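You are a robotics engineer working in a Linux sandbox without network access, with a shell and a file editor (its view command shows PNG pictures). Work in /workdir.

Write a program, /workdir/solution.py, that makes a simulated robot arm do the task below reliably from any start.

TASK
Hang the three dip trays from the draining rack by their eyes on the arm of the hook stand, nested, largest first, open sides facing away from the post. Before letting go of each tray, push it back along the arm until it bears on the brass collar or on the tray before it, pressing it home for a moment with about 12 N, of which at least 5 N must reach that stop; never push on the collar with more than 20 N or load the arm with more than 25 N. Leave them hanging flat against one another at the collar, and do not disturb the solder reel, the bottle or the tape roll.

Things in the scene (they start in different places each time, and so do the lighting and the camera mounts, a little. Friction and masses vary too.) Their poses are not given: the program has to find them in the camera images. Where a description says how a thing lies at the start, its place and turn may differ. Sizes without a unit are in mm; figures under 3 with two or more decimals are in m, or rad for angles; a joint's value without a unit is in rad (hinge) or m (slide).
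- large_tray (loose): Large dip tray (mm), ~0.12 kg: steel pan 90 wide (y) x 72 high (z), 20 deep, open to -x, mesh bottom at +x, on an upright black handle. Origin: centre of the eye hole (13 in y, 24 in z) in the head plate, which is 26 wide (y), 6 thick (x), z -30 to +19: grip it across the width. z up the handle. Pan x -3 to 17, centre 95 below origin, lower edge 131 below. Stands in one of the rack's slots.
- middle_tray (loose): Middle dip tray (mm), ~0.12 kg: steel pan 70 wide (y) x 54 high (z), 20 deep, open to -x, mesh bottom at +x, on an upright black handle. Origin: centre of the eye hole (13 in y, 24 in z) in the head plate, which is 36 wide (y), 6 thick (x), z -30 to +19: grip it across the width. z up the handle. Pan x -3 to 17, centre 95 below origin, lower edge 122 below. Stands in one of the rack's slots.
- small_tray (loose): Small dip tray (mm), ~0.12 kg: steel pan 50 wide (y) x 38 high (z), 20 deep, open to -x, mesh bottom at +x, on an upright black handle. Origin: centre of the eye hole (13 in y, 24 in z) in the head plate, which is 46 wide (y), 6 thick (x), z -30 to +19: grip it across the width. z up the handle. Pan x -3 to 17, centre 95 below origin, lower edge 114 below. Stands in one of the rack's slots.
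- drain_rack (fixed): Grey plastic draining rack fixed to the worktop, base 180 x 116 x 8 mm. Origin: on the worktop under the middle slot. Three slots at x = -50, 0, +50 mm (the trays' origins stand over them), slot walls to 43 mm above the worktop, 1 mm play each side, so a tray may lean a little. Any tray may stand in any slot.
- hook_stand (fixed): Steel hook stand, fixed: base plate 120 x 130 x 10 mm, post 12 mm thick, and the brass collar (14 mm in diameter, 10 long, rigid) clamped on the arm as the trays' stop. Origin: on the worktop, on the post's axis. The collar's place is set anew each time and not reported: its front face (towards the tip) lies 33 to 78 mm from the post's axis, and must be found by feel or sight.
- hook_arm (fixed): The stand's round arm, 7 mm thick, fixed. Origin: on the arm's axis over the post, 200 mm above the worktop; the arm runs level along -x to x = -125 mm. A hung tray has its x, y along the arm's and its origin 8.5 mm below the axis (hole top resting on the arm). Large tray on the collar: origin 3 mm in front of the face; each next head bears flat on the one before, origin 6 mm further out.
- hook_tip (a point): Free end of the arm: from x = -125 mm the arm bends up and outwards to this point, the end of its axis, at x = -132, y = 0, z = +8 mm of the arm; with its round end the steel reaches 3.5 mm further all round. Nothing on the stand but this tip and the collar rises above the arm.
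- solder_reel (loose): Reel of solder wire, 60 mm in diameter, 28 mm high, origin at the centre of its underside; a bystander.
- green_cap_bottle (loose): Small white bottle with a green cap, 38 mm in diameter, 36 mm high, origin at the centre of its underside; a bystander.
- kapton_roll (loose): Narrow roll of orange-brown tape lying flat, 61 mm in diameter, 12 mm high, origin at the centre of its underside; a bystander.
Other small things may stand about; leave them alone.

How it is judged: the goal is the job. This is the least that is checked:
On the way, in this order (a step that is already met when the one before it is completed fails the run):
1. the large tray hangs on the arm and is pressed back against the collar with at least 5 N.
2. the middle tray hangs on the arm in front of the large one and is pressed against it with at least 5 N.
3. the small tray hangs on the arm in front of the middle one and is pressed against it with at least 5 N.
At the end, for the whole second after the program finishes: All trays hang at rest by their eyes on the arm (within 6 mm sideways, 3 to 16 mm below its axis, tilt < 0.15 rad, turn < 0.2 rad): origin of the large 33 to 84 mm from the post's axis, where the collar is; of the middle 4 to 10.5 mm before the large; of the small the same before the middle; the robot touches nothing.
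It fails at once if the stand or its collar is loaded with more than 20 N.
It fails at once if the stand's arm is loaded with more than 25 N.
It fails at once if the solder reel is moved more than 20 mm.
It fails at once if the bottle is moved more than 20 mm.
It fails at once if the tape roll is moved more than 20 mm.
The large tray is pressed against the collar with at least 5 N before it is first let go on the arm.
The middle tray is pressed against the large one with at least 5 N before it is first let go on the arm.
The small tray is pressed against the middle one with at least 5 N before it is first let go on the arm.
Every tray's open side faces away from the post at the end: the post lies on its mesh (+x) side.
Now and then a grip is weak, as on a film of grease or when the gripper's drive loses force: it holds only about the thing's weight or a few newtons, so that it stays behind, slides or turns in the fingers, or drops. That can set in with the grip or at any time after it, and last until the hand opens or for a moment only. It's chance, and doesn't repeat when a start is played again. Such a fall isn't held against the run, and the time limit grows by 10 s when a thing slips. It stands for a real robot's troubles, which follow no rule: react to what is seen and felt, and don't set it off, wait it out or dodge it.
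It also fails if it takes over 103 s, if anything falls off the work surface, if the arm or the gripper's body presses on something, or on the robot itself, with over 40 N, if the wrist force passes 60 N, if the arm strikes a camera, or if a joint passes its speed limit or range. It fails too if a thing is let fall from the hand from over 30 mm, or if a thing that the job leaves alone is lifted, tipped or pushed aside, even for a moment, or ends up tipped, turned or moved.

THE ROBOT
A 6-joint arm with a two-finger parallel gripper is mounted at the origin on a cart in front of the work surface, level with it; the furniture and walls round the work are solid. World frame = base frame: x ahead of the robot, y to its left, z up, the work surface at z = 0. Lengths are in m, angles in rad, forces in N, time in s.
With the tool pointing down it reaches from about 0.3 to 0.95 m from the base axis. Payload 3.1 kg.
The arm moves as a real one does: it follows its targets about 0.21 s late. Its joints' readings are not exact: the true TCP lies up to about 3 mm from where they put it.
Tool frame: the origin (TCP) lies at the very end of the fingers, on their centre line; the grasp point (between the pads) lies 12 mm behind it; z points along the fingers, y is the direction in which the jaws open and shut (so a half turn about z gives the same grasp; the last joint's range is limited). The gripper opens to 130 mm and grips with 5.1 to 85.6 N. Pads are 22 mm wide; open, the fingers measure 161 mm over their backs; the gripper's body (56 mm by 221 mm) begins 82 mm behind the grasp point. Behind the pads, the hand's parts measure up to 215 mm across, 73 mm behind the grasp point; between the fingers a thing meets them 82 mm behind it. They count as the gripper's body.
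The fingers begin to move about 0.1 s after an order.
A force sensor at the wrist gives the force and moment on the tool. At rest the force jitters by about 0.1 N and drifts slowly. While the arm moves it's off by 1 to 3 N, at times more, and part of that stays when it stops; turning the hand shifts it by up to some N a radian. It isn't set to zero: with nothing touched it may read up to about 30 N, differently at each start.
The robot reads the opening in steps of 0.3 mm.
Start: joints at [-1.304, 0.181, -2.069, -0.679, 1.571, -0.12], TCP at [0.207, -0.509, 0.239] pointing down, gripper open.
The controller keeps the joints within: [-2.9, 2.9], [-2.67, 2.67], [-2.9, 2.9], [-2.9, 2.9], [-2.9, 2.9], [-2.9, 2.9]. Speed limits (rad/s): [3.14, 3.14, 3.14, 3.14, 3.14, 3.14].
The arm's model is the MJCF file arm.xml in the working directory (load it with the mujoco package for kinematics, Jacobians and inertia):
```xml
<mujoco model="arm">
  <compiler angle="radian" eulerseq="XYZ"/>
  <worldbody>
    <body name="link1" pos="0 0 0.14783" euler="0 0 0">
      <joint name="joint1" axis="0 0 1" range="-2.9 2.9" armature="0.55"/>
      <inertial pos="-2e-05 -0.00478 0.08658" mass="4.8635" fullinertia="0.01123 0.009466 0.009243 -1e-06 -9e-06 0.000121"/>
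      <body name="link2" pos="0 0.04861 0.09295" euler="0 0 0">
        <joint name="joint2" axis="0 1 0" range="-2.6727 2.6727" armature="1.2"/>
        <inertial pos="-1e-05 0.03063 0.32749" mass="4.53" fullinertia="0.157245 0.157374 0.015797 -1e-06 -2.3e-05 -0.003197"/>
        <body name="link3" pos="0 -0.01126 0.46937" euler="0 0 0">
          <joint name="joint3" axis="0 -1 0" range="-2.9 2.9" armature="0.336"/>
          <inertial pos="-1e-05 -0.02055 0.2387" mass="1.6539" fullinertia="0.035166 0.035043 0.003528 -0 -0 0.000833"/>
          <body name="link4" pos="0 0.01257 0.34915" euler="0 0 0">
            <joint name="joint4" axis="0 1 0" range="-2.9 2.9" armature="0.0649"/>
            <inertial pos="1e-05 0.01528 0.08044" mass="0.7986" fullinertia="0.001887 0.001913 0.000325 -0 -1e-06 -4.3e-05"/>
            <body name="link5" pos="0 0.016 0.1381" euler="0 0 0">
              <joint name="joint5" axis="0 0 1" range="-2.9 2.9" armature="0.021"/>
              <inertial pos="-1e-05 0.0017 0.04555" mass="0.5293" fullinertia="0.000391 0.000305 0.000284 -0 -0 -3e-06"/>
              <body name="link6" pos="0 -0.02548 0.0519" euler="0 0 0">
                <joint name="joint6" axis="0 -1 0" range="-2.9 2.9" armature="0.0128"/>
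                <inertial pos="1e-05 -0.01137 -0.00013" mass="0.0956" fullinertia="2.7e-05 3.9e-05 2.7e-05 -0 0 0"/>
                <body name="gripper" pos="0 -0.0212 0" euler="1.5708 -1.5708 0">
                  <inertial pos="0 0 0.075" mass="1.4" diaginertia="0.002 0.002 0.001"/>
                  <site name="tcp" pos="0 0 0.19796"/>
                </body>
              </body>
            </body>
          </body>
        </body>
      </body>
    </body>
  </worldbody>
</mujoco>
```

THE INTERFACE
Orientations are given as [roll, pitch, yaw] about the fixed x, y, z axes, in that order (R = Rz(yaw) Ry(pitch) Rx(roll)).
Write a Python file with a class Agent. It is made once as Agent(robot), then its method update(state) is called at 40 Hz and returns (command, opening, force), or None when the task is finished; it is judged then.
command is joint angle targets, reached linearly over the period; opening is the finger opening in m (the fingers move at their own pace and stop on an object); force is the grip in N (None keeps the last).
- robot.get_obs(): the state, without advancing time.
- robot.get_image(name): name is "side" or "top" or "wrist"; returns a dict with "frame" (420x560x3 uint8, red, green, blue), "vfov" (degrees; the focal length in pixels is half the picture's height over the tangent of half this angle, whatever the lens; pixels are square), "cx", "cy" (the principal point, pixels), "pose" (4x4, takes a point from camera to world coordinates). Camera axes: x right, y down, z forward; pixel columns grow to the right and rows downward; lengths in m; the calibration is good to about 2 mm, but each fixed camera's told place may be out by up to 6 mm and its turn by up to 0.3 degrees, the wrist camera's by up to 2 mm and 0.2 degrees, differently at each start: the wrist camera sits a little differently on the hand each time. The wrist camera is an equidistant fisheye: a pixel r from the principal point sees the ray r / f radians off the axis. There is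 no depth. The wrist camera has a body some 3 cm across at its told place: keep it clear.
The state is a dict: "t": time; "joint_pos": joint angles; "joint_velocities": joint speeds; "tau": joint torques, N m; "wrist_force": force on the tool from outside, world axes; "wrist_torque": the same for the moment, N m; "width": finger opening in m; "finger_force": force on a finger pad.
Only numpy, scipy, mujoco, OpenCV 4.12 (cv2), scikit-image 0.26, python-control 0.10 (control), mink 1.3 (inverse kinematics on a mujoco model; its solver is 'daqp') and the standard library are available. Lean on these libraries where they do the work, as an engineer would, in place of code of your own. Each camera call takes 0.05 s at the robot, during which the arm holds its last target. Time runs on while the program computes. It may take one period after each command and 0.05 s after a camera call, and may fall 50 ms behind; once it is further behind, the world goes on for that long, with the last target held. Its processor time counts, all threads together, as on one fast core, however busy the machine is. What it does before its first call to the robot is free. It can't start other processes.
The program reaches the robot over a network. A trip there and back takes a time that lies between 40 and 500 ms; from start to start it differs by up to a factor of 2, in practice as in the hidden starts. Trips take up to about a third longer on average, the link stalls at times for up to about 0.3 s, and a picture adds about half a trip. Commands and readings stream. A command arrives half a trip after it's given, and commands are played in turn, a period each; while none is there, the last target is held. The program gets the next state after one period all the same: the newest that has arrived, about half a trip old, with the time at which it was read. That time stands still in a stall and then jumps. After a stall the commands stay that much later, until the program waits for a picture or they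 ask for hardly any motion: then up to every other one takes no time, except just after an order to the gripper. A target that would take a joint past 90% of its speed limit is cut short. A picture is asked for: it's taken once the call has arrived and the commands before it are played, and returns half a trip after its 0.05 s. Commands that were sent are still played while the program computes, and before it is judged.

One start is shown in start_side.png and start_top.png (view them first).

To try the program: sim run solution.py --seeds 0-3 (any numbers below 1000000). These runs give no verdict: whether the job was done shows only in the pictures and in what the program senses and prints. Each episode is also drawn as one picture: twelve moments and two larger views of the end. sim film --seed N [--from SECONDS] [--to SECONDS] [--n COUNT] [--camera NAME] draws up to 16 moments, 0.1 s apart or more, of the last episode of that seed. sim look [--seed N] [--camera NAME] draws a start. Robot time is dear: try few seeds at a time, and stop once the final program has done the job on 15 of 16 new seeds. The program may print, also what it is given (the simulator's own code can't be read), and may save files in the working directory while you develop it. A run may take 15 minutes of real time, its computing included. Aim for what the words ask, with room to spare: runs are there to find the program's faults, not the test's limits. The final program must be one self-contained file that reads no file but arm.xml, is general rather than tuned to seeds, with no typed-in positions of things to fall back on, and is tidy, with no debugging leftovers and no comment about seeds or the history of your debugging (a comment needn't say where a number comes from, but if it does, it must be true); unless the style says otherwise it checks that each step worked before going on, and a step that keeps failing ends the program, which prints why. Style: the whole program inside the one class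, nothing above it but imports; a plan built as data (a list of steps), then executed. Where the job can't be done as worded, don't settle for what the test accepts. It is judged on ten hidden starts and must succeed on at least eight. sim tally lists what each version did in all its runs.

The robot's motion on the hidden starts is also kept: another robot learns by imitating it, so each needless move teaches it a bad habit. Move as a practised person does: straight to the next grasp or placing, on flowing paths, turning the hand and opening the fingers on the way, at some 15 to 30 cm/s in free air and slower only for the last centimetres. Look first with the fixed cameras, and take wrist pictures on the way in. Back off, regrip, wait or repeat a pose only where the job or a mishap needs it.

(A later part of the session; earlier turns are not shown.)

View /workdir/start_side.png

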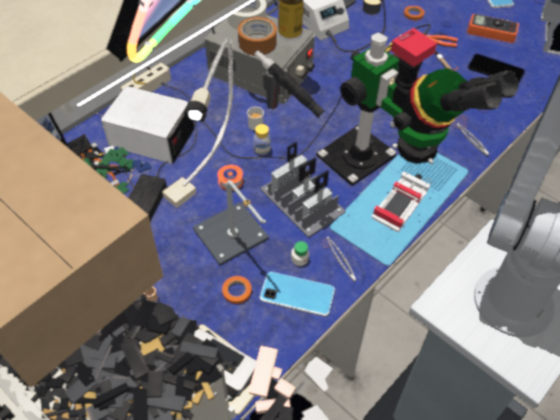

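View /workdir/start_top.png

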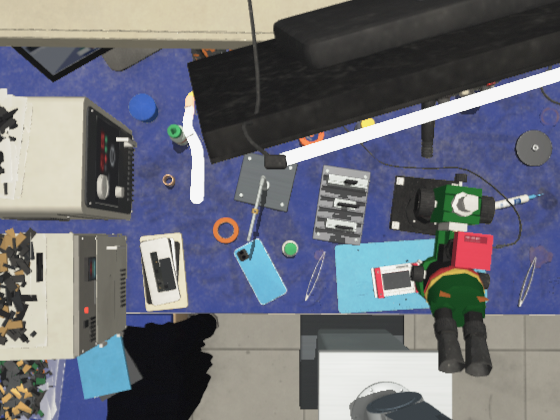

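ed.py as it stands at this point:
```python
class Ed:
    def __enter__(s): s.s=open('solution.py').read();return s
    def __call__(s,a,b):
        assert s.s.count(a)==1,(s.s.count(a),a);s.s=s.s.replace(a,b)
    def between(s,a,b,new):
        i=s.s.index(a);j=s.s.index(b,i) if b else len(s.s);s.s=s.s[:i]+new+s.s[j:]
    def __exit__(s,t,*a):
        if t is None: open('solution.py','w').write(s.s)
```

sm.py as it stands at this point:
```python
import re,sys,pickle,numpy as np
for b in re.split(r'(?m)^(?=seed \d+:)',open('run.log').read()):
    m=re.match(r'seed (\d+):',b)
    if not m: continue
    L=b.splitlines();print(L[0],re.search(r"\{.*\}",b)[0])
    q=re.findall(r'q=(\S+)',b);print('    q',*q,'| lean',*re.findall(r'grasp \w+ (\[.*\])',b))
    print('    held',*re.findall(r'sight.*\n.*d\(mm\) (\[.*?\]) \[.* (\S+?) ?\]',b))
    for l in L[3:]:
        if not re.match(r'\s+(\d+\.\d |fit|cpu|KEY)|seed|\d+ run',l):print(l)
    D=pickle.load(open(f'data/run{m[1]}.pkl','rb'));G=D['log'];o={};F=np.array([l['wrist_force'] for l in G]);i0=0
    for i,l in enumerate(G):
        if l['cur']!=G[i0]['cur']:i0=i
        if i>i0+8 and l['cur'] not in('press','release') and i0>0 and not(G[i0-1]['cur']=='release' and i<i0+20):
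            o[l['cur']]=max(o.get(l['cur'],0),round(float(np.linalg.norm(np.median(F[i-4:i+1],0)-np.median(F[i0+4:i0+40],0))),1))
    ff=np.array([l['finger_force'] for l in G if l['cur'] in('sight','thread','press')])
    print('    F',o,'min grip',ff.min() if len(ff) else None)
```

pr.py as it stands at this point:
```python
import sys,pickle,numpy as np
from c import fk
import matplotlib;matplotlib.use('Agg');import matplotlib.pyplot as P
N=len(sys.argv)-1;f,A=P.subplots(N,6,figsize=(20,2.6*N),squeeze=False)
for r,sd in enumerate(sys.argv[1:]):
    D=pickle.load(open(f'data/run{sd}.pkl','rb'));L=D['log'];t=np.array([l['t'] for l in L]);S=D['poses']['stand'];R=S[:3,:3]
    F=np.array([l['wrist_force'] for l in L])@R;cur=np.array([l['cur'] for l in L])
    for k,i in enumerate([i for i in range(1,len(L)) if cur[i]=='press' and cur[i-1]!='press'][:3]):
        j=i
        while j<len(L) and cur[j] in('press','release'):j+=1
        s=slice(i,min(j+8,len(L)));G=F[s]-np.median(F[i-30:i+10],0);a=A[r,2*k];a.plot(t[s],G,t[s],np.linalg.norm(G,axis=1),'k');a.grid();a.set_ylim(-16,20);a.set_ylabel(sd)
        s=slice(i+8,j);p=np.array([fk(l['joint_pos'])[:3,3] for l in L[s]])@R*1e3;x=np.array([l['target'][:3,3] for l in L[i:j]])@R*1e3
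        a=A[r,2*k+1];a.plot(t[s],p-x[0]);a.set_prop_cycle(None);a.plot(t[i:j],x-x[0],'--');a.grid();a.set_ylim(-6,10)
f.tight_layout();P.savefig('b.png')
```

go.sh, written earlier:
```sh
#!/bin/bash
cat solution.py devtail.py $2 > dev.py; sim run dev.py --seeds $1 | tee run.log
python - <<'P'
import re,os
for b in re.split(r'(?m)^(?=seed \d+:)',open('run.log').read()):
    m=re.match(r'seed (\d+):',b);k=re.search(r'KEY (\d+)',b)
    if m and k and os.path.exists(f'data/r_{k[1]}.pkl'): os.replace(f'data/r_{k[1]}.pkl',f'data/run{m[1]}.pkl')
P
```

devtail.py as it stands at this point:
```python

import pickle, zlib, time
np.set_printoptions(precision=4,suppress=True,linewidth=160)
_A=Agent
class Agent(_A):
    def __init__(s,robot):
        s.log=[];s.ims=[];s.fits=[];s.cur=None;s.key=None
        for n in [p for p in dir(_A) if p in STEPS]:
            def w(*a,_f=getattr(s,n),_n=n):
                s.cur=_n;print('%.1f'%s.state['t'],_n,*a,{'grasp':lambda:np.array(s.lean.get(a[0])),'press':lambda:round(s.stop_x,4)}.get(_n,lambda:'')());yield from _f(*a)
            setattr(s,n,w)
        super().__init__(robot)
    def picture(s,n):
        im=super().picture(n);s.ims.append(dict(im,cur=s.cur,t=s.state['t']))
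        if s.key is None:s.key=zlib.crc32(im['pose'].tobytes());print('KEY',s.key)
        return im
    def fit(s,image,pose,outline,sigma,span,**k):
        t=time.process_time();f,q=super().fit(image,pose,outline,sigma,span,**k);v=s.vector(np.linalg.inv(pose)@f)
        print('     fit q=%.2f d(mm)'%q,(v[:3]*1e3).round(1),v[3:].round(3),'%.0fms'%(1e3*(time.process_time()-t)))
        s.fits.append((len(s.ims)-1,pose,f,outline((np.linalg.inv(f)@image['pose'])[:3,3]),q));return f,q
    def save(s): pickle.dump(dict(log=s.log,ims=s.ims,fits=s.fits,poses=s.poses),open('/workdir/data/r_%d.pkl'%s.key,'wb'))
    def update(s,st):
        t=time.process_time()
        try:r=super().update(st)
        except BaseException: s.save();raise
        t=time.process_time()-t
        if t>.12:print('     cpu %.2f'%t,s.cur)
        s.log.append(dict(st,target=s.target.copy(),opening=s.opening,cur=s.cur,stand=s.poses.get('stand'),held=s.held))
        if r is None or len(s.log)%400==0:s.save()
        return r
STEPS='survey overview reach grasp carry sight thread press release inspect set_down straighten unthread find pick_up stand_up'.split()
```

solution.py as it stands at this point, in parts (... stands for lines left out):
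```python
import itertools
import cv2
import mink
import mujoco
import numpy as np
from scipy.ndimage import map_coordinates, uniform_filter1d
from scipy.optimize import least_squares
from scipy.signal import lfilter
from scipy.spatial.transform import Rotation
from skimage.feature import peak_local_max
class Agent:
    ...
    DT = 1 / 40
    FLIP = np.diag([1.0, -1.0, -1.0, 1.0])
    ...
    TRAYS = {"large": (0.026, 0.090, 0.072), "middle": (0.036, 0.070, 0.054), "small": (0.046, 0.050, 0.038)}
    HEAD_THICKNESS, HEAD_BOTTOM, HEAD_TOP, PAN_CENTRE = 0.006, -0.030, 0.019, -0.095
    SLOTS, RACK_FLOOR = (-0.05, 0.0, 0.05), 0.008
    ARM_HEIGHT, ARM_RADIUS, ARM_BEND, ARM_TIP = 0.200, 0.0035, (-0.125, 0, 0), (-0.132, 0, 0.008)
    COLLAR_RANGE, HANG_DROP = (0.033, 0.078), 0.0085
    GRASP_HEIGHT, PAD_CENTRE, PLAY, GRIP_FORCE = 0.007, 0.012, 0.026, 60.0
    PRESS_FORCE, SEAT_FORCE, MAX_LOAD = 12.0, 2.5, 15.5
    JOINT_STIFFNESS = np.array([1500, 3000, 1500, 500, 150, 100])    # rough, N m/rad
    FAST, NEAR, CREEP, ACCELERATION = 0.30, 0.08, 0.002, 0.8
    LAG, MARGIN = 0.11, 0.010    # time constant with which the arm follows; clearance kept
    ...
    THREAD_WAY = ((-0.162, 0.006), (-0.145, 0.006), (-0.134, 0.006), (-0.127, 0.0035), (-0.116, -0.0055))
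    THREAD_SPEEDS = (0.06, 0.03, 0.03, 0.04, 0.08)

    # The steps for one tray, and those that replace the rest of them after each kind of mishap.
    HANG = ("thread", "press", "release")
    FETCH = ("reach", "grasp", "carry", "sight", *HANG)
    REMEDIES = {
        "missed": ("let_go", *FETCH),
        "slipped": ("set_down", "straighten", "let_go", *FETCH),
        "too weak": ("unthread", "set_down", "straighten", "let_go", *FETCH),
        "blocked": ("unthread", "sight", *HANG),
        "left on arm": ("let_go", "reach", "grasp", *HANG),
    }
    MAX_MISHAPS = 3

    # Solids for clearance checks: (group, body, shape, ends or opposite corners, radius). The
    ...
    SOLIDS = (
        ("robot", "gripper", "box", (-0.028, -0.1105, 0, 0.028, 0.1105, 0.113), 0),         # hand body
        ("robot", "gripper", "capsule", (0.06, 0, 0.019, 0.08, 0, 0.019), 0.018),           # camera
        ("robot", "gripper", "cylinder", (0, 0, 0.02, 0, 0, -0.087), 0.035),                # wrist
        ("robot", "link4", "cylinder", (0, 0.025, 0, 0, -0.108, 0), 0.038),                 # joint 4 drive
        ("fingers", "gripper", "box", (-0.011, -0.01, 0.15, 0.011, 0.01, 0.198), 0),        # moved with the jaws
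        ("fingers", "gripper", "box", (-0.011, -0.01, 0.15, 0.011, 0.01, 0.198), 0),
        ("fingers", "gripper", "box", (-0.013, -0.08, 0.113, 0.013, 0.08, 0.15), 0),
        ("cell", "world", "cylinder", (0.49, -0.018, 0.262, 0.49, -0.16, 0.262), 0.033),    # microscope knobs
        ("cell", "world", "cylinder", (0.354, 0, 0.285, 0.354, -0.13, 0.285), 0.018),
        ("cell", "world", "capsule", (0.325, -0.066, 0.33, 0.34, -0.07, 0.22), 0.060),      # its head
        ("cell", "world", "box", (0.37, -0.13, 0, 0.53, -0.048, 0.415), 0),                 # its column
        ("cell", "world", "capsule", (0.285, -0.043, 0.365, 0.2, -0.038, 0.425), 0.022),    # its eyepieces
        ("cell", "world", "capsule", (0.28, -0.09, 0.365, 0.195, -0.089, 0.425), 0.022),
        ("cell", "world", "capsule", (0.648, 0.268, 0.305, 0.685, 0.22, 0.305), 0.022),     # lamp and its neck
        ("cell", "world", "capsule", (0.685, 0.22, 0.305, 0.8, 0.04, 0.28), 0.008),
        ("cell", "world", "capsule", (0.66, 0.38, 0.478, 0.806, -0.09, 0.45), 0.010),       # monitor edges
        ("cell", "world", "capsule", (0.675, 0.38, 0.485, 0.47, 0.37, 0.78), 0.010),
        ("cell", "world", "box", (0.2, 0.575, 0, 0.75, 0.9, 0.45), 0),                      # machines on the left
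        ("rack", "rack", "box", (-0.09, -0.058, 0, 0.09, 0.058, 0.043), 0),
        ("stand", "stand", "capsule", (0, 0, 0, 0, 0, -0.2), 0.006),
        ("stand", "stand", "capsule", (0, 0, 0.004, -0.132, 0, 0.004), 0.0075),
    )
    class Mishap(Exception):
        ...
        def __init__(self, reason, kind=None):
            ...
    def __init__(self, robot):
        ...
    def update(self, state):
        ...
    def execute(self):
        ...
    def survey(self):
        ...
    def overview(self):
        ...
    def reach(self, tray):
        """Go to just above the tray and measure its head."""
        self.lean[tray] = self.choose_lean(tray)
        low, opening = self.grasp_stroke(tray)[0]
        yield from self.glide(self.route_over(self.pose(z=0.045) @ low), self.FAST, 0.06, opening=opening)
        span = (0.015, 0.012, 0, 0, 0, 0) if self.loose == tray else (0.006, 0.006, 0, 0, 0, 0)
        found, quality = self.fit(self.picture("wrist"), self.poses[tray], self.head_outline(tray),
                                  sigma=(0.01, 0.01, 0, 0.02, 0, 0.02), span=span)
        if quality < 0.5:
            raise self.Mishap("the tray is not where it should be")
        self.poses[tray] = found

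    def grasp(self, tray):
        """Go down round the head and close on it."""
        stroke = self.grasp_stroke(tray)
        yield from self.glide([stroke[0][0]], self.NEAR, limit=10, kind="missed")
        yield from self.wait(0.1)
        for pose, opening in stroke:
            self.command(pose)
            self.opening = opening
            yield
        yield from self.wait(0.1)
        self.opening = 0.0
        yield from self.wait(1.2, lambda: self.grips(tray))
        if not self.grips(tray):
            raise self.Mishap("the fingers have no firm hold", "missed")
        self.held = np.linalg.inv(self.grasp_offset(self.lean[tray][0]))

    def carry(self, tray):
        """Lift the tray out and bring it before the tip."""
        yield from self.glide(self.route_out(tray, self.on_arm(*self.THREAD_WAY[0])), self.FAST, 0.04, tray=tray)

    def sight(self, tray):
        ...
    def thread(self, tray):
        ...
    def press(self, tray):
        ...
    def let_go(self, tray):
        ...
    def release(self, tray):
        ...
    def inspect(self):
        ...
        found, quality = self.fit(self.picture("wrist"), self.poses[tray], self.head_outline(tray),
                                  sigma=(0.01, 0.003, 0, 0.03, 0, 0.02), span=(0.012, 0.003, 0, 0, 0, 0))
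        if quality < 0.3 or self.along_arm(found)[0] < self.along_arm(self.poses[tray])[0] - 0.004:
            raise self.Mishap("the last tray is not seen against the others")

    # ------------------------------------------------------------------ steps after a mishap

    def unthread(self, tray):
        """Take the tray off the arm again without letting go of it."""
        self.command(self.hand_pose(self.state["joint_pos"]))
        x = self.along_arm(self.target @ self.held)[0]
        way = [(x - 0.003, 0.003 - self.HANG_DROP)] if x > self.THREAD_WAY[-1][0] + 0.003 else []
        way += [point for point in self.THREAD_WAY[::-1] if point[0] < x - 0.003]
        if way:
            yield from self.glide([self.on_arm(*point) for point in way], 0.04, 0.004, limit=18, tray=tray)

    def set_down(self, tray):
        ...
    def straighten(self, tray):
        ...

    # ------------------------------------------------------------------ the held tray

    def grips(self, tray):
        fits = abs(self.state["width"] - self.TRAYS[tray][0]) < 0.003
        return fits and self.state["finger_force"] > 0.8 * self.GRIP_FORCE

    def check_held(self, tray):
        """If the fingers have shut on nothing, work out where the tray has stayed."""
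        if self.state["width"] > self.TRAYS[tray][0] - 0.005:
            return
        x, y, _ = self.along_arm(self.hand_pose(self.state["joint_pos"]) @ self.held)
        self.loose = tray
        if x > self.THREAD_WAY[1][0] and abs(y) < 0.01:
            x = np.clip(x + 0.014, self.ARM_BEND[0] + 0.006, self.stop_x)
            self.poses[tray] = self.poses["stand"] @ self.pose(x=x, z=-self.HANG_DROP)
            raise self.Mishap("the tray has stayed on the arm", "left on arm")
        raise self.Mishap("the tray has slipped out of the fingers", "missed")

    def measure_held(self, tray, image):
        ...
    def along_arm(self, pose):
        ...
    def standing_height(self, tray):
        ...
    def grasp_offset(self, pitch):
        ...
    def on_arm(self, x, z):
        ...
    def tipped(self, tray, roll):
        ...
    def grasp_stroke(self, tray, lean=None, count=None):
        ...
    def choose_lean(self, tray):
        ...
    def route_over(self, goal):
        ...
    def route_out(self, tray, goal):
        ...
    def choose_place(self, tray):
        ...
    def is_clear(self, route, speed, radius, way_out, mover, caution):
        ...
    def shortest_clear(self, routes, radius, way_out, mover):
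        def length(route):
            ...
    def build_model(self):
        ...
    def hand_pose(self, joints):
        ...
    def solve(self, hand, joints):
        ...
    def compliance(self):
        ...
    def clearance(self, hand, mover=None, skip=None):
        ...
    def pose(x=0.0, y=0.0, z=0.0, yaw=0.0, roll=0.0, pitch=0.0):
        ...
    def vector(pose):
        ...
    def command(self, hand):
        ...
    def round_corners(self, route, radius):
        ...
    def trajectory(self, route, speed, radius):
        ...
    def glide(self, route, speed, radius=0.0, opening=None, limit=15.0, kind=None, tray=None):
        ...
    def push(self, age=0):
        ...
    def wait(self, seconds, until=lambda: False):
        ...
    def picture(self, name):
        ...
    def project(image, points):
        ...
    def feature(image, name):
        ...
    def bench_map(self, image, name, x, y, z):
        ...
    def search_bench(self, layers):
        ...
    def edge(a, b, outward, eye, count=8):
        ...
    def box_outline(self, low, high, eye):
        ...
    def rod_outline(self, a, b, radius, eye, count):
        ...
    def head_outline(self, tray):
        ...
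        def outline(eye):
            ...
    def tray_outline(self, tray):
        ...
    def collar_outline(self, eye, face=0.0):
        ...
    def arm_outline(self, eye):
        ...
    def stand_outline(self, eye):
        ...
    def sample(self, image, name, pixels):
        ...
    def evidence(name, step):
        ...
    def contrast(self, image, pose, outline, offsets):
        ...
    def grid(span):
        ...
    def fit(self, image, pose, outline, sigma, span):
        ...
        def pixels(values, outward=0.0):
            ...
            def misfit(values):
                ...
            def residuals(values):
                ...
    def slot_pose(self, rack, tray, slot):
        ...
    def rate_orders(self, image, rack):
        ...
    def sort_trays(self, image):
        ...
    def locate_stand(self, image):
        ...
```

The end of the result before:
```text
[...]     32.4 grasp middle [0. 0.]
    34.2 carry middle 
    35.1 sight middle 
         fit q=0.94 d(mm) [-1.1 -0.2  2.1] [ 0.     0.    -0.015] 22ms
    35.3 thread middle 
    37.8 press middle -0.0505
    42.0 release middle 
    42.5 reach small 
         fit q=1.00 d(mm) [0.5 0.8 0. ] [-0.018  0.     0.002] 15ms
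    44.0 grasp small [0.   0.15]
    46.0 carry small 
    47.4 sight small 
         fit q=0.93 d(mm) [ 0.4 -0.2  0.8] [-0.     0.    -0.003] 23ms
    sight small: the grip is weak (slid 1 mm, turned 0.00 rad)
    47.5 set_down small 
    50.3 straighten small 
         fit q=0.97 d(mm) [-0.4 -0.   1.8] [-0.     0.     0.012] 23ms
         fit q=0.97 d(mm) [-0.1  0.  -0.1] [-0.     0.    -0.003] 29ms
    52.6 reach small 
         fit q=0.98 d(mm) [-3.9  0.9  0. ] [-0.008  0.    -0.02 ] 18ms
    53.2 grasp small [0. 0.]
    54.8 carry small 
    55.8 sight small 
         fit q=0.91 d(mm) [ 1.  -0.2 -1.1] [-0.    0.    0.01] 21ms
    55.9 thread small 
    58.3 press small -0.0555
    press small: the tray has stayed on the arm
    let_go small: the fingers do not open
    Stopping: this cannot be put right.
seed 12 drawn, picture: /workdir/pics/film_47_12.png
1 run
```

```bash
cd /workdir && head -3 run.log; python - <<'P'
import pickle,numpy as np,matplotlib;matplotlib.use('Agg');import matplotlib.pyplot as plt
G=pickle.load(open('data/run12.pkl','rb'))['log'];t=[l['t'] for l in G]
f,a=plt.subplots(3,1,figsize=(16,8),sharex=True)
a[0].plot(t,[l['finger_force'] for l in G]);a[1].plot(t,[l['width'] for l in G]);a[1].plot(t,[l['opening'] for l in G]);a[2].plot(t,np.array([l['wrist_force'] for l in G])-G[0]['wrist_force'])
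plt.tight_layout();plt.savefig('b.png')
P
```

View /workdir/b.png

```text
seed 12: ran (61.98 s, 0.64 s of it while the program computed)
  peaks (forces smoothed over 0.04 s; joint_speed as a share of its limit): {'wrist_N': 12.49, 'joint_speed': 0.31}
  printed:
```

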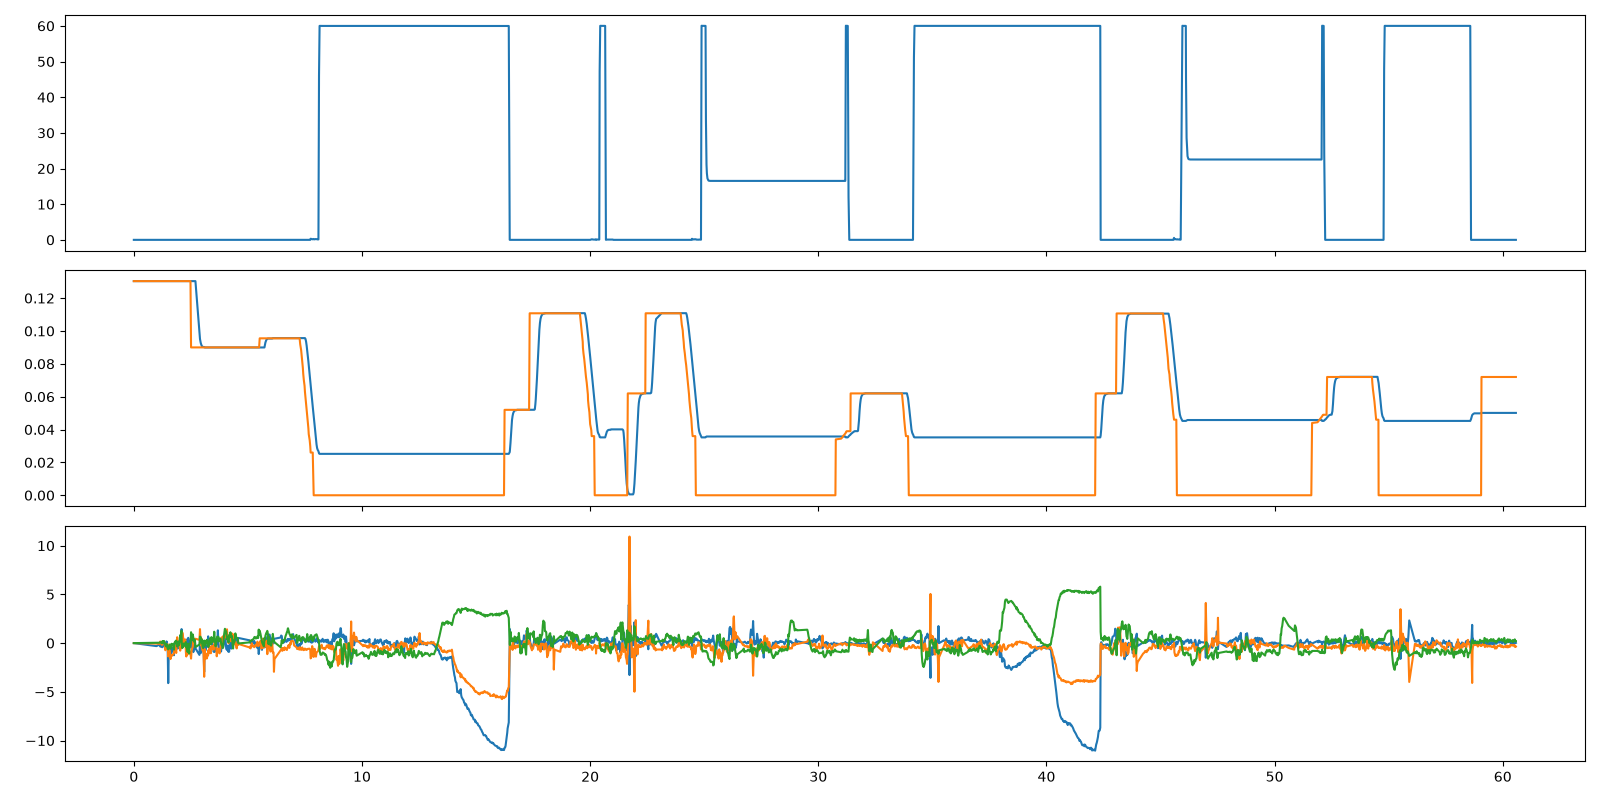

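```bash
cd /workdir && python - <<'P'
import pickle,numpy as np,glob
from solution import Agent
D=pickle.load(open('data/s0.pkl','rb'))
class R:
    def get_obs(s):return D['obs']
a=Agent(R())
for f in sorted(glob.glob('data/r*.pkl')):
    G=pickle.load(open(f,'rb'))['log'];g=None
    for i,l in enumerate(G[1:],1):
        if l['cur']=='carry' and G[i-1]['cur']!='carry':g=i
        if g and l['opening']==0 and l['finger_force']<48 and G[i-1]['finger_force']>=48 and l['cur']!='grasp':
            ff=[x['finger_force'] for x in G[i:i+200]];d=next((k for k,v in enumerate(ff) if v>48),None)
            print(f,l['cur'],'ticks',i-g,'target rise %.0f'%(1e3*(l['target'][2,3]-G[g]['target'][2,3])),'real rise %.1f'%(1e3*(a.hand_pose(l['joint_pos'])[2,3]-a.hand_pose(G[g]['joint_pos'])[2,3])),'ff',round(ff[6],1),'dur',d)
P
```

```text
data/run10.pkl carry ticks 3 target rise 2 real rise -0.0 ff 20.8 dur None
data/run12.pkl carry ticks 10 target rise 21 real rise 0.8 ff 0.1 dur 159
data/run12.pkl carry ticks 8 target rise 13 real rise 0.6 ff 16.5 dur None
data/run12.pkl carry ticks 7 target rise 9 real rise 0.4 ff 22.5 dur None
data/run12.pkl press ticks 142 target rise 79 real rise 79.6 ff 0.0 dur None
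data/run14.pkl thread ticks 88 target rise 79 real rise 80.6 ff 39.7 dur None
data/run16.pkl carry ticks 25 target rise 77 real rise 22.3 ff 60.0 dur 6
data/run8.pkl carry ticks 22 target rise 65 real rise 10.4 ff 36.1 dur None
```

```bash
cd /workdir && python - <<'P'
from ed import Ed
with Ed() as rep:
    rep('''        "missed": ("let_go", *FETCH),
''','''        "missed": ("let_go", *FETCH),
        "gave way": ("regrip", "carry", "sight", *HANG),
''')
    rep('''        self.opening = 0.0
        yield from self.wait(1.2, lambda: self.grips(tray))
        if not self.grips(tray):
            raise self.Mishap("the fingers have no firm hold", "missed")
        self.held = np.linalg.inv(self.grasp_offset(self.lean[tray][0]))
''','''        yield from self.close_on(tray)
''')
    rep('''        yield from self.glide(self.route_out(tray, self.on_arm(*self.THREAD_WAY[0])), self.FAST, 0.04, tray=tray)
''','''        start, route = self.target, self.route_out(tray, self.on_arm(*self.THREAD_WAY[0]))
        for _ in self.glide(route, self.FAST, 0.04, tray=tray):
            yield
            if not self.grips(tray) and np.linalg.norm((self.target - start)[:3, 3]) < 0.02:
                raise self.Mishap("the grip gives way as the lift begins", "gave way")
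''')
    rep('''    def unthread(self, tray):
''','''    def regrip(self, tray):
        """Lower the tray back where it stood, open the fingers a little and close them again."""
        yield from self.glide([self.grasp_stroke(tray)[-1][0]], self.FAST)
        yield from self.wait(0.3)
        self.opening = self.TRAYS[tray][0] + 0.008
        yield from self.wait(1.2, lambda: self.state["width"] > self.opening - 0.003)
        yield from self.close_on(tray)

    def unthread(self, tray):
''')
    rep('''    def check_held(self, tray):
''','''    def close_on(self, tray):
        self.opening = 0.0
        yield from self.wait(1.2, lambda: self.grips(tray))
        if not self.grips(tray):
            raise self.Mishap("the fingers have no firm hold", "missed")
        self.held = np.linalg.inv(self.grasp_offset(self.lean[tray][0]))

    def check_held(self, tray):
''')
P
sed -i 's/ find pick_up stand_up/ regrip/' devtail.py
cat > inj.py <<'P'

_B=Agent
class Agent(_B):
    """Fault injection: large: low grip from the start of the lift; middle: slides in the press; small: slips off on the arm."""
    done=set();mode=None;n=0
    def update(s,st):
        st=dict(st);k=len(s.hung)
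        if s.mode=='fake' and s.n>8 and st['finger_force']>5: st['finger_force']=20
        if s.mode=='off' and s.n>20: st['width']=0.
        r=super().update(st)
        if r is None:return r
        q,w,f=r;s.n+=1
        if k==0 and s.cur=='carry' and 'a' not in s.done:s.done.add('a');s.mode='fake';s.n=0
        if s.mode=='fake':
            f=5.1
            if w>.03:s.mode=None
        if k==2 and s.cur=='press' and 'c' not in s.done:s.done.add('c');s.mode='off';s.n=0
        if s.mode=='off':
            if w>.05:s.mode=None
            else:w=.05
        return q,w,f
P
./go.sh 12 inj.py | tail -70
```

```text
seed 12: ran (49.23 s, 0.57 s of it while the program computed)
  peaks (forces smoothed over 0.04 s; joint_speed as a share of its limit): {'wrist_N': 13.25, 'joint_speed': 0.31}
  printed:
    0.0 survey 
    KEY 17192362
         cpu 0.46 survey
    0.9 overview 
         cpu 0.14 overview
         fit q=0.94 d(mm) [ 3.2 -0.4  0. ] [-0.  0.  0.] 12ms
         fit q=1.00 d(mm) [3.  4.8 0. ] [-0.  0.  0.] 8ms
         fit q=0.96 d(mm) [ 3.  -1.3  0. ] [-0.  0.  0.] 8ms
         fit q=0.72 d(mm) [ 6.  -6.9 -4.3] [-0.04  0.    0.  ] 47ms
         fit q=0.88 d(mm) [15.1  0.1  0. ] [0. 0. 0.] 12ms
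    4.5 reach large 
         cpu 0.19 reach
         fit q=0.96 d(mm) [0.8 0.9 0. ] [-0.01   0.     0.001] 16ms
    6.1 grasp large [-0.1   0.15]
    8.1 carry large 
    carry large: the grip gives way as the lift begins
    8.2 regrip large 
    9.3 carry large 
    10.8 sight large 
         fit q=0.90 d(mm) [ 0.1  0.1 -0.5] [0. 0. 0.] 20ms
         fit q=0.91 d(mm) [-2.8 -2.2  0. ] [0.002 0.    0.   ] 12ms
    10.9 thread large 
    13.4 press large -0.0434
    17.3 release large 
    17.7 reach middle 
         fit q=1.00 d(mm) [ 0.8 -0.1  0. ] [-0.014  0.    -0.003] 15ms
    19.3 grasp middle [0.   0.18]
    21.3 carry middle 
    22.7 sight middle 
         fit q=0.85 d(mm) [ 0.4 -0.1  1.1] [-0.     0.     0.005] 16ms
    sight middle: the grip is weak (slid 1 mm, turned 0.00 rad)
    22.9 set_down middle 
    25.5 straighten middle 
         fit q=0.98 d(mm) [-0.1 -0.1  0.7] [-0.     0.     0.011] 20ms
         fit q=0.98 d(mm) [-0.   0.1  0.5] [-0.     0.    -0.008] 22ms
    27.8 reach middle 
         fit q=0.95 d(mm) [1.  0.4 0. ] [-0.01   0.     0.009] 15ms
    28.4 grasp middle [0. 0.]
    30.1 carry middle 
    31.1 sight middle 
         fit q=0.96 d(mm) [-0.  -0.2  0.6] [0.    0.    0.001] 19ms
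    31.2 thread middle 
    33.9 press middle -0.0503
    37.9 release middle 
    38.3 reach small 
         fit q=1.00 d(mm) [0.6 0.7 0. ] [-0.021  0.     0.003] 15ms
    39.9 grasp small [0.   0.15]
    41.9 carry small 
    43.3 sight small 
         fit q=0.94 d(mm) [ 0.2 -0.1  0.9] [-0.     0.    -0.009] 23ms
    43.5 thread small 
    45.9 press small -0.056
    press small: the tray has stayed on the arm
    46.9 reach small 
         fit q=0.45 d(mm) [-4.1 -1.1  0. ] [0.004 0.    0.013] 16ms
    reach small: the tray is not where it should be
    Stopping: this cannot be put right.
seed 12 drawn, picture: /workdir/pics/film_48_12.png
1 run
```

```bash
cd /workdir && python show.py 12; cat show.py; python - <<'P'
import pickle,numpy as np
G=pickle.load(open('data/run12.pkl','rb'))['log']
print([(round(l['t'],2),round(l['finger_force']),round(l['target'][2,3],3)) for l in G if 21.2<l['t']<22.9][::2])
P
```

View /workdir/a.png

```text
import sys,pickle
from vis import *
from c import fk
import matplotlib;matplotlib.use('Agg');import matplotlib.pyplot as P
D=pickle.load(open(f'data/run{sys.argv[1]}.pkl','rb'))
sheet([overlay(D['ims'][i],[(f,parts)],20,400) for i,p,f,parts,q in D['fits']],5)
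L=D['log'];t=np.array([l['t'] for l in L]);S=D['poses']['stand'];R=S[:3,:3]
F=(np.array([l['wrist_force'] for l in L])-L[0]['wrist_force'])@R
p=(np.array([fk(l['joint_pos'])[:3,3] for l in L])-S[:3,3])@R*1e3;x=(np.array([l['target'][:3,3] for l in L])-S[:3,3])@R*1e3
cur=np.array([l['cur'] for l in L]);f=P.figure(figsize=(19,12));a=f.add_subplot(4,1,1);a.plot(t,F);a.plot(t,[l['finger_force']/6 for l in L],'k',t,[l['width']*100 for l in L],'m');a.grid()
for i in range(len(L)):
    if i==0 or cur[i]!=cur[i-1]:a.axvline(t[i],c='y');a.text(t[i],-12,cur[i],rotation=90)
st=[i for i in range(1,len(L)) if cur[i]=='press' and cur[i-1]!='press']
for k,i in enumerate(st[:3]):
    j=i
    while j<len(L) and cur[j] in('press','release'):j+=1
    s=slice(i,min(j+15,len(L)));a=f.add_subplot(4,3,4+k);a.plot(t[s],F[s]-F[i+22]);a.grid()
    a=f.add_subplot(4,3,7+k);s=slice(i+10,j);a.plot(t[s],p[s]-x[i]);a.set_prop_cycle(None);a.plot(t[s],x[s]-x[i],'--');a.grid()
    a=f.add_subplot(4,3,10+k);a.plot(p[s,0]-x[i,0],F[i+22,0]-F[s,0],'.-');a.plot(x[s,0]-x[i,0],F[i+22,0]-F[s,0],'.-');a.grid()
f.tight_layout();P.savefig('b.png')
[(21.23, 0, np.float64(0.129)), (21.27, 0, np.float64(0.129)), (21.32, 60, np.float64(0.13)), (21.37, 60, np.float64(0.131)), (21.42, 60, np.float64(0.134)), (21.47, 60, np.float64(0.139)), (21.52, 60, np.float64(0.146)), (21.57, 60, np.float64(0.155)), (21.62, 60, np.float64(0.166)), (21.65, 60, np.float64(0.177)), (21.7, 60, np.float64(0.186)), (21.77, 60, np.float64(0.194)), (21.81, 60, np.float64(0.199)), (21.88, 41, np.float64(0.202)), (21.91, 40, np.float64(0.203)), (21.97, 40, np.float64(0.203)), (22.02, 40, np.float64(0.203)), (22.07, 40, np.float64(0.203)), (22.12, 40, np.float64(0.203)), (22.16, 40, np.float64(0.202)), (22.23, 40, np.float64(0.202)), (22.27, 40, np.float64(0.202)), (22.32, 40, np.float64(0.202)), (22.37, 40, np.float64(0.202)), (22.42, 40, np.float64(0.201)), (22.45, 40, np.float64(0.201)), (22.49, 40, np.float64(0.201)), (22.57, 40, np.float64(0.201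)), (22.62, 40, np.float64(0.201)), (22.68, 40, np.float64(0.201)), (22.72, 40, np.float64(0.201)), (22.77, 40, np.float64(0.201)), (22.82, 40, np.float64(0.201)), (22.87, 40, np.float64(0.201))]
```

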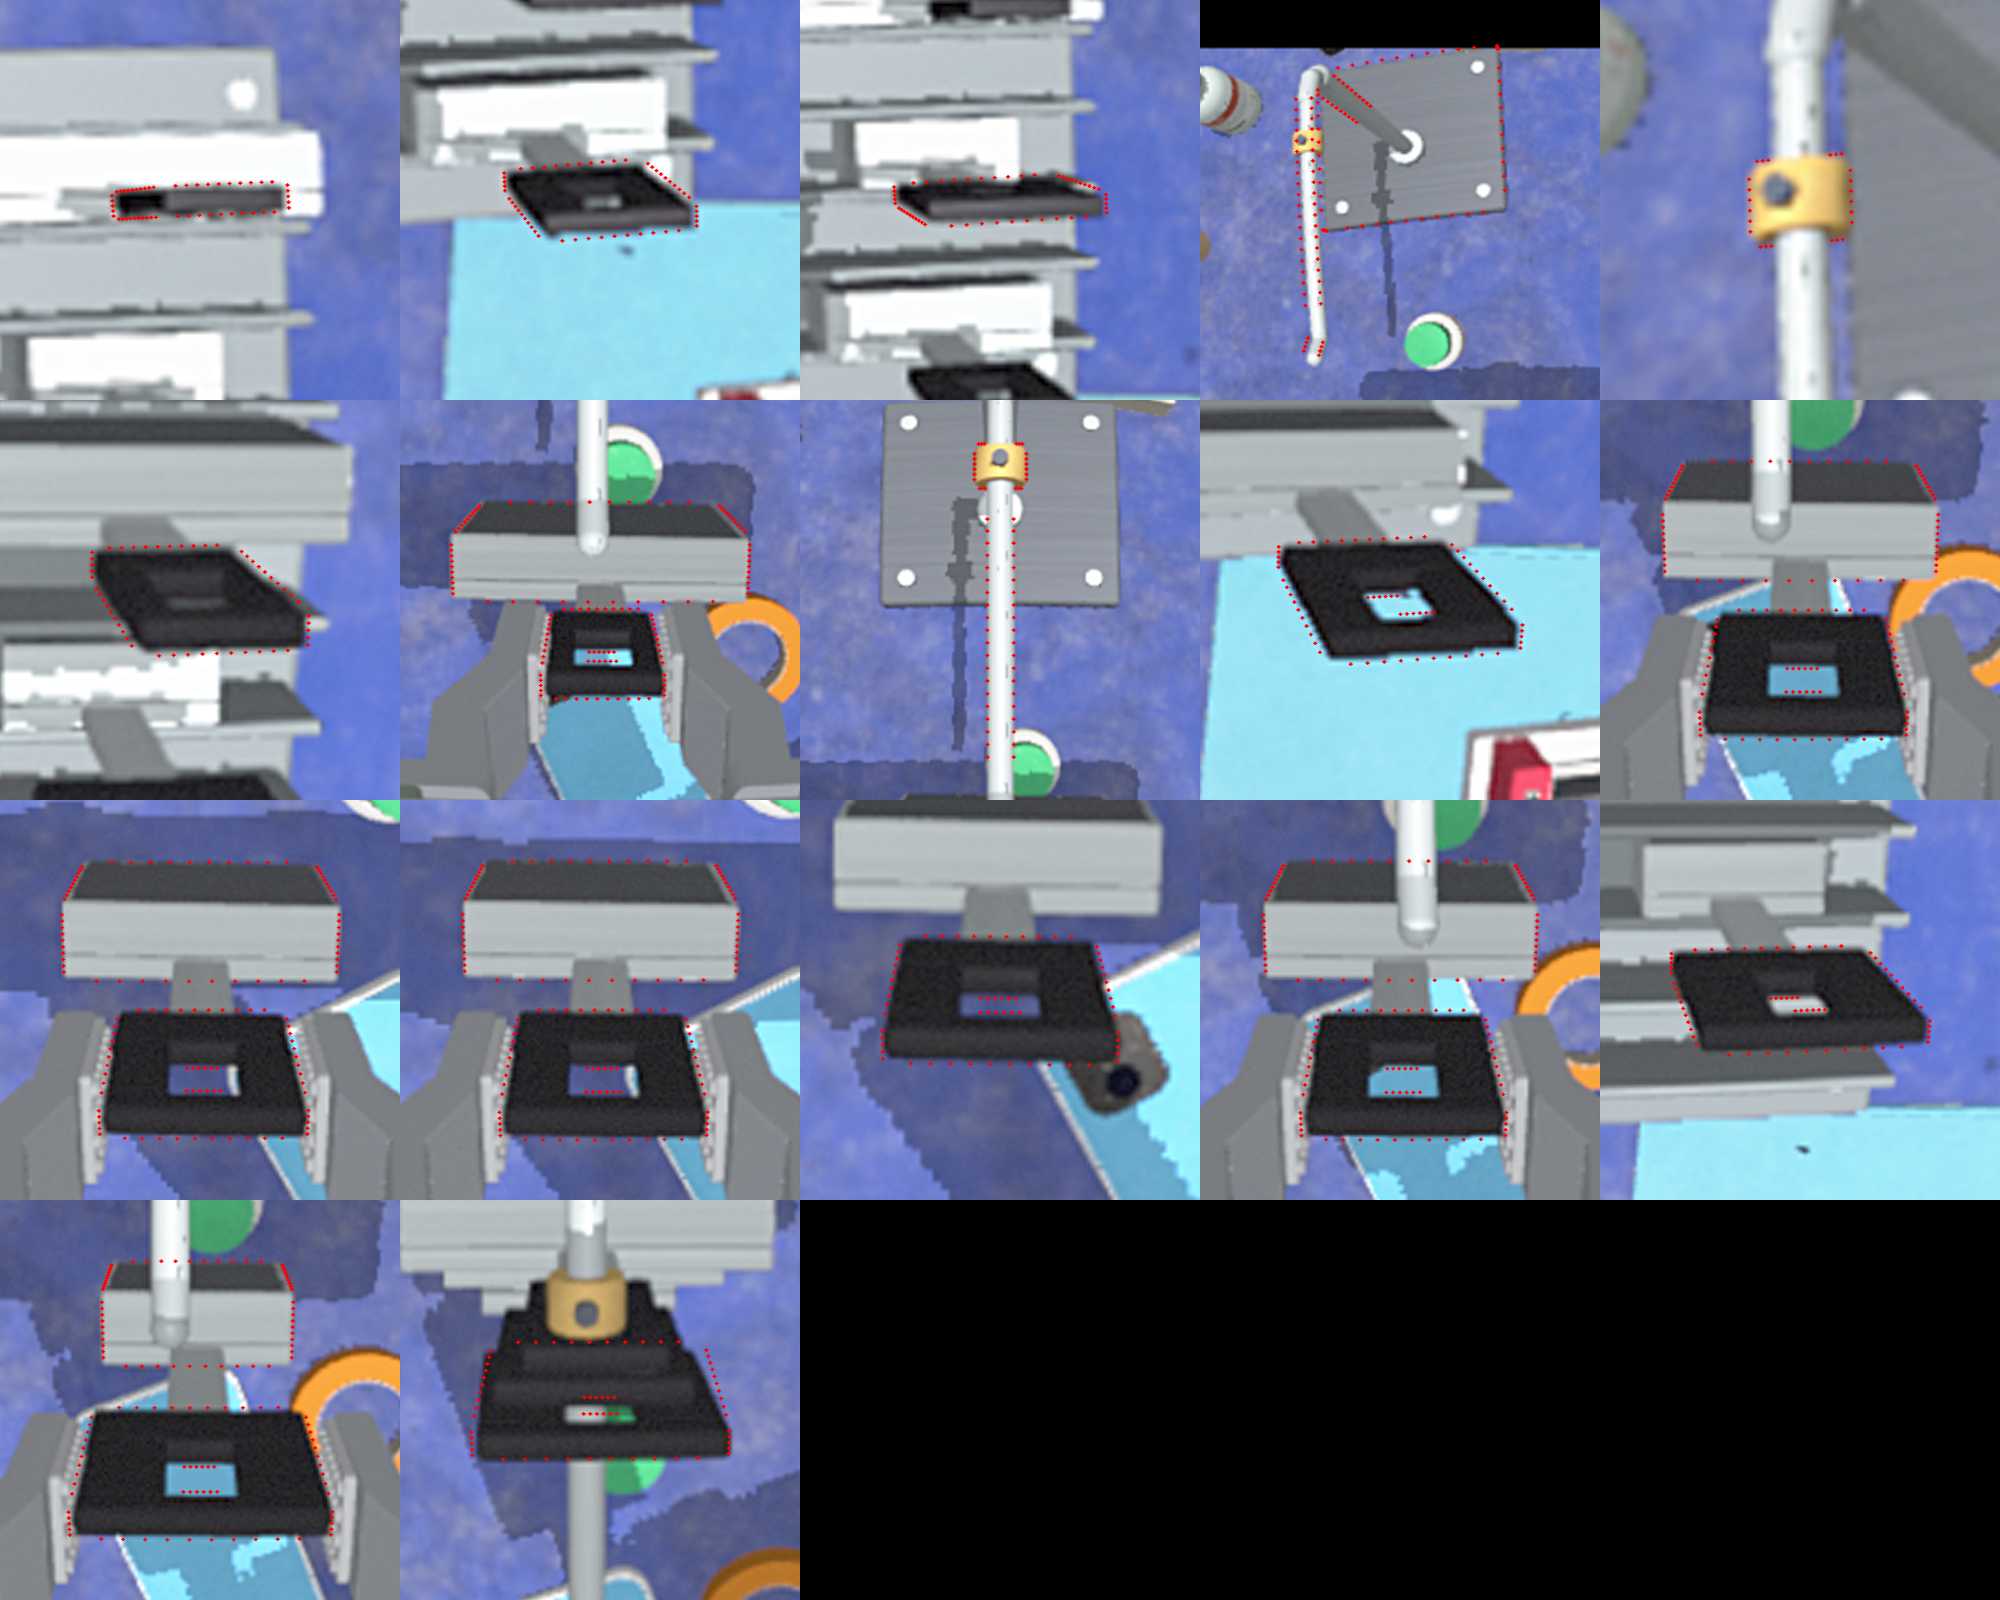

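```bash
cd /workdir && python - <<'P'
from ed import Ed
with Ed() as rep:
    rep('''        if quality < 0.5:
            raise self.Mishap("the tray is not where it should be")''','''        if quality < 0.35:
            raise self.Mishap("the tray is not where it should be")''')
P
./go.sh 18-21 >/dev/null; python sm.py; grep picture run.log; python pr.py 18 19 20 21
```

View /workdir/b.png

```text
seed 18: ran (44.55 s, 0.84 s of it while the program computed) {'wrist_N': 12.53, 'joint_speed': 0.26}
    q 0.98 1.00 1.00 0.80 1.00 1.00 0.81 1.00 0.97 0.89 1.00 0.90 0.76 | lean [0.2  0.03] [0.4 0. ] [0.3  0.06]
    held ('[-0.3 -0.7  1.3]', '-0.004') ('[ 0.2 -0.8  0.7]', '0.003') ('[ 0.1 -0.5  2.4]', '-0.007')
    All three trays hang at the collar.
    F {'overview': 2.1, 'reach': 1.8, 'grasp': 0.8, 'carry': 4.0, 'thread': 0.8, 'inspect': 0.7} min grip 59.989175498485565
seed 19: ran (45.78 s, 0.83 s of it while the program computed) {'wrist_N': 12.65, 'joint_speed': 0.26}
    q 1.00 0.98 1.00 0.81 1.00 1.00 0.89 0.92 1.00 0.93 0.95 0.89 0.68 | lean [0.   0.06] [0.2 0. ] [0.3 0. ]
    held ('[-0.4  0.9  1.7]', '-0.004') ('[-0.5  0.4  0. ]', '0.009') ('[-0.4  0.5 -0.4]', '0.003')
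    All three trays hang at the collar.
    F {'overview': 2.0, 'reach': 2.0, 'grasp': 0.8, 'carry': 3.7, 'thread': 0.9, 'inspect': 1.2} min grip 59.93986007044441
seed 20: ran (45.89 s, 0.67 s of it while the program computed) {'wrist_N': 13.15, 'joint_speed': 0.25}
    q 1.00 1.00 0.96 0.82 0.96 0.98 0.88 0.94 0.90 0.70 1.00 0.81 0.71 | lean [0.3  0.06] [0.3  0.03] [0.4  0.09]
    held ('[ 0.3 -0.3  1.2]', '0.005') ('[ 0.3  0.3 -0.2]', '0.007') ('[ 0.2 -0.1  0.3]', '0.01')
    carry small: the grip gives way as the lift begins
    All three trays hang at the collar.
    F {'overview': 2.0, 'reach': 2.6, 'grasp': 0.9, 'carry': 5.1, 'thread': 0.7, 'regrip': 1.7, 'inspect': 1.2} min grip 59.89014681894332
seed 21: ran (48.54 s, 0.9 s of it while the program computed) {'wrist_N': 14.26, 'joint_speed': 0.3}
    q 1.00 1.00 1.00 0.73 0.96 1.00 0.85 1.00 1.00 0.85 1.00 0.88 0.66 | lean [0.1  0.12] [0.2  0.12] [0.3  0.09]
    held ('[-0.1 -0.5  0.5]', '-0.003') ('[-0.2 -0.4  0.6]', '-0.003') ('[-0.4 -0.6  0.3]', '-0.')
    carry small: the grip gives way as the lift begins
    All three trays hang at the collar.
    F {'overview': 2.1, 'reach': 2.1, 'grasp': 0.8, 'carry': 3.4, 'thread': 0.9, 'regrip': 1.3, 'inspect': 1.1} min grip 59.964023879347224
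seed 18 drawn, picture: /workdir/pics/film_52_18.png
seed 19 drawn, picture: /workdir/pics/film_52_19.png
seed 20 drawn, picture: /workdir/pics/film_52_20.png
seed 21 drawn, picture: /workdir/pics/film_52_21.png
```

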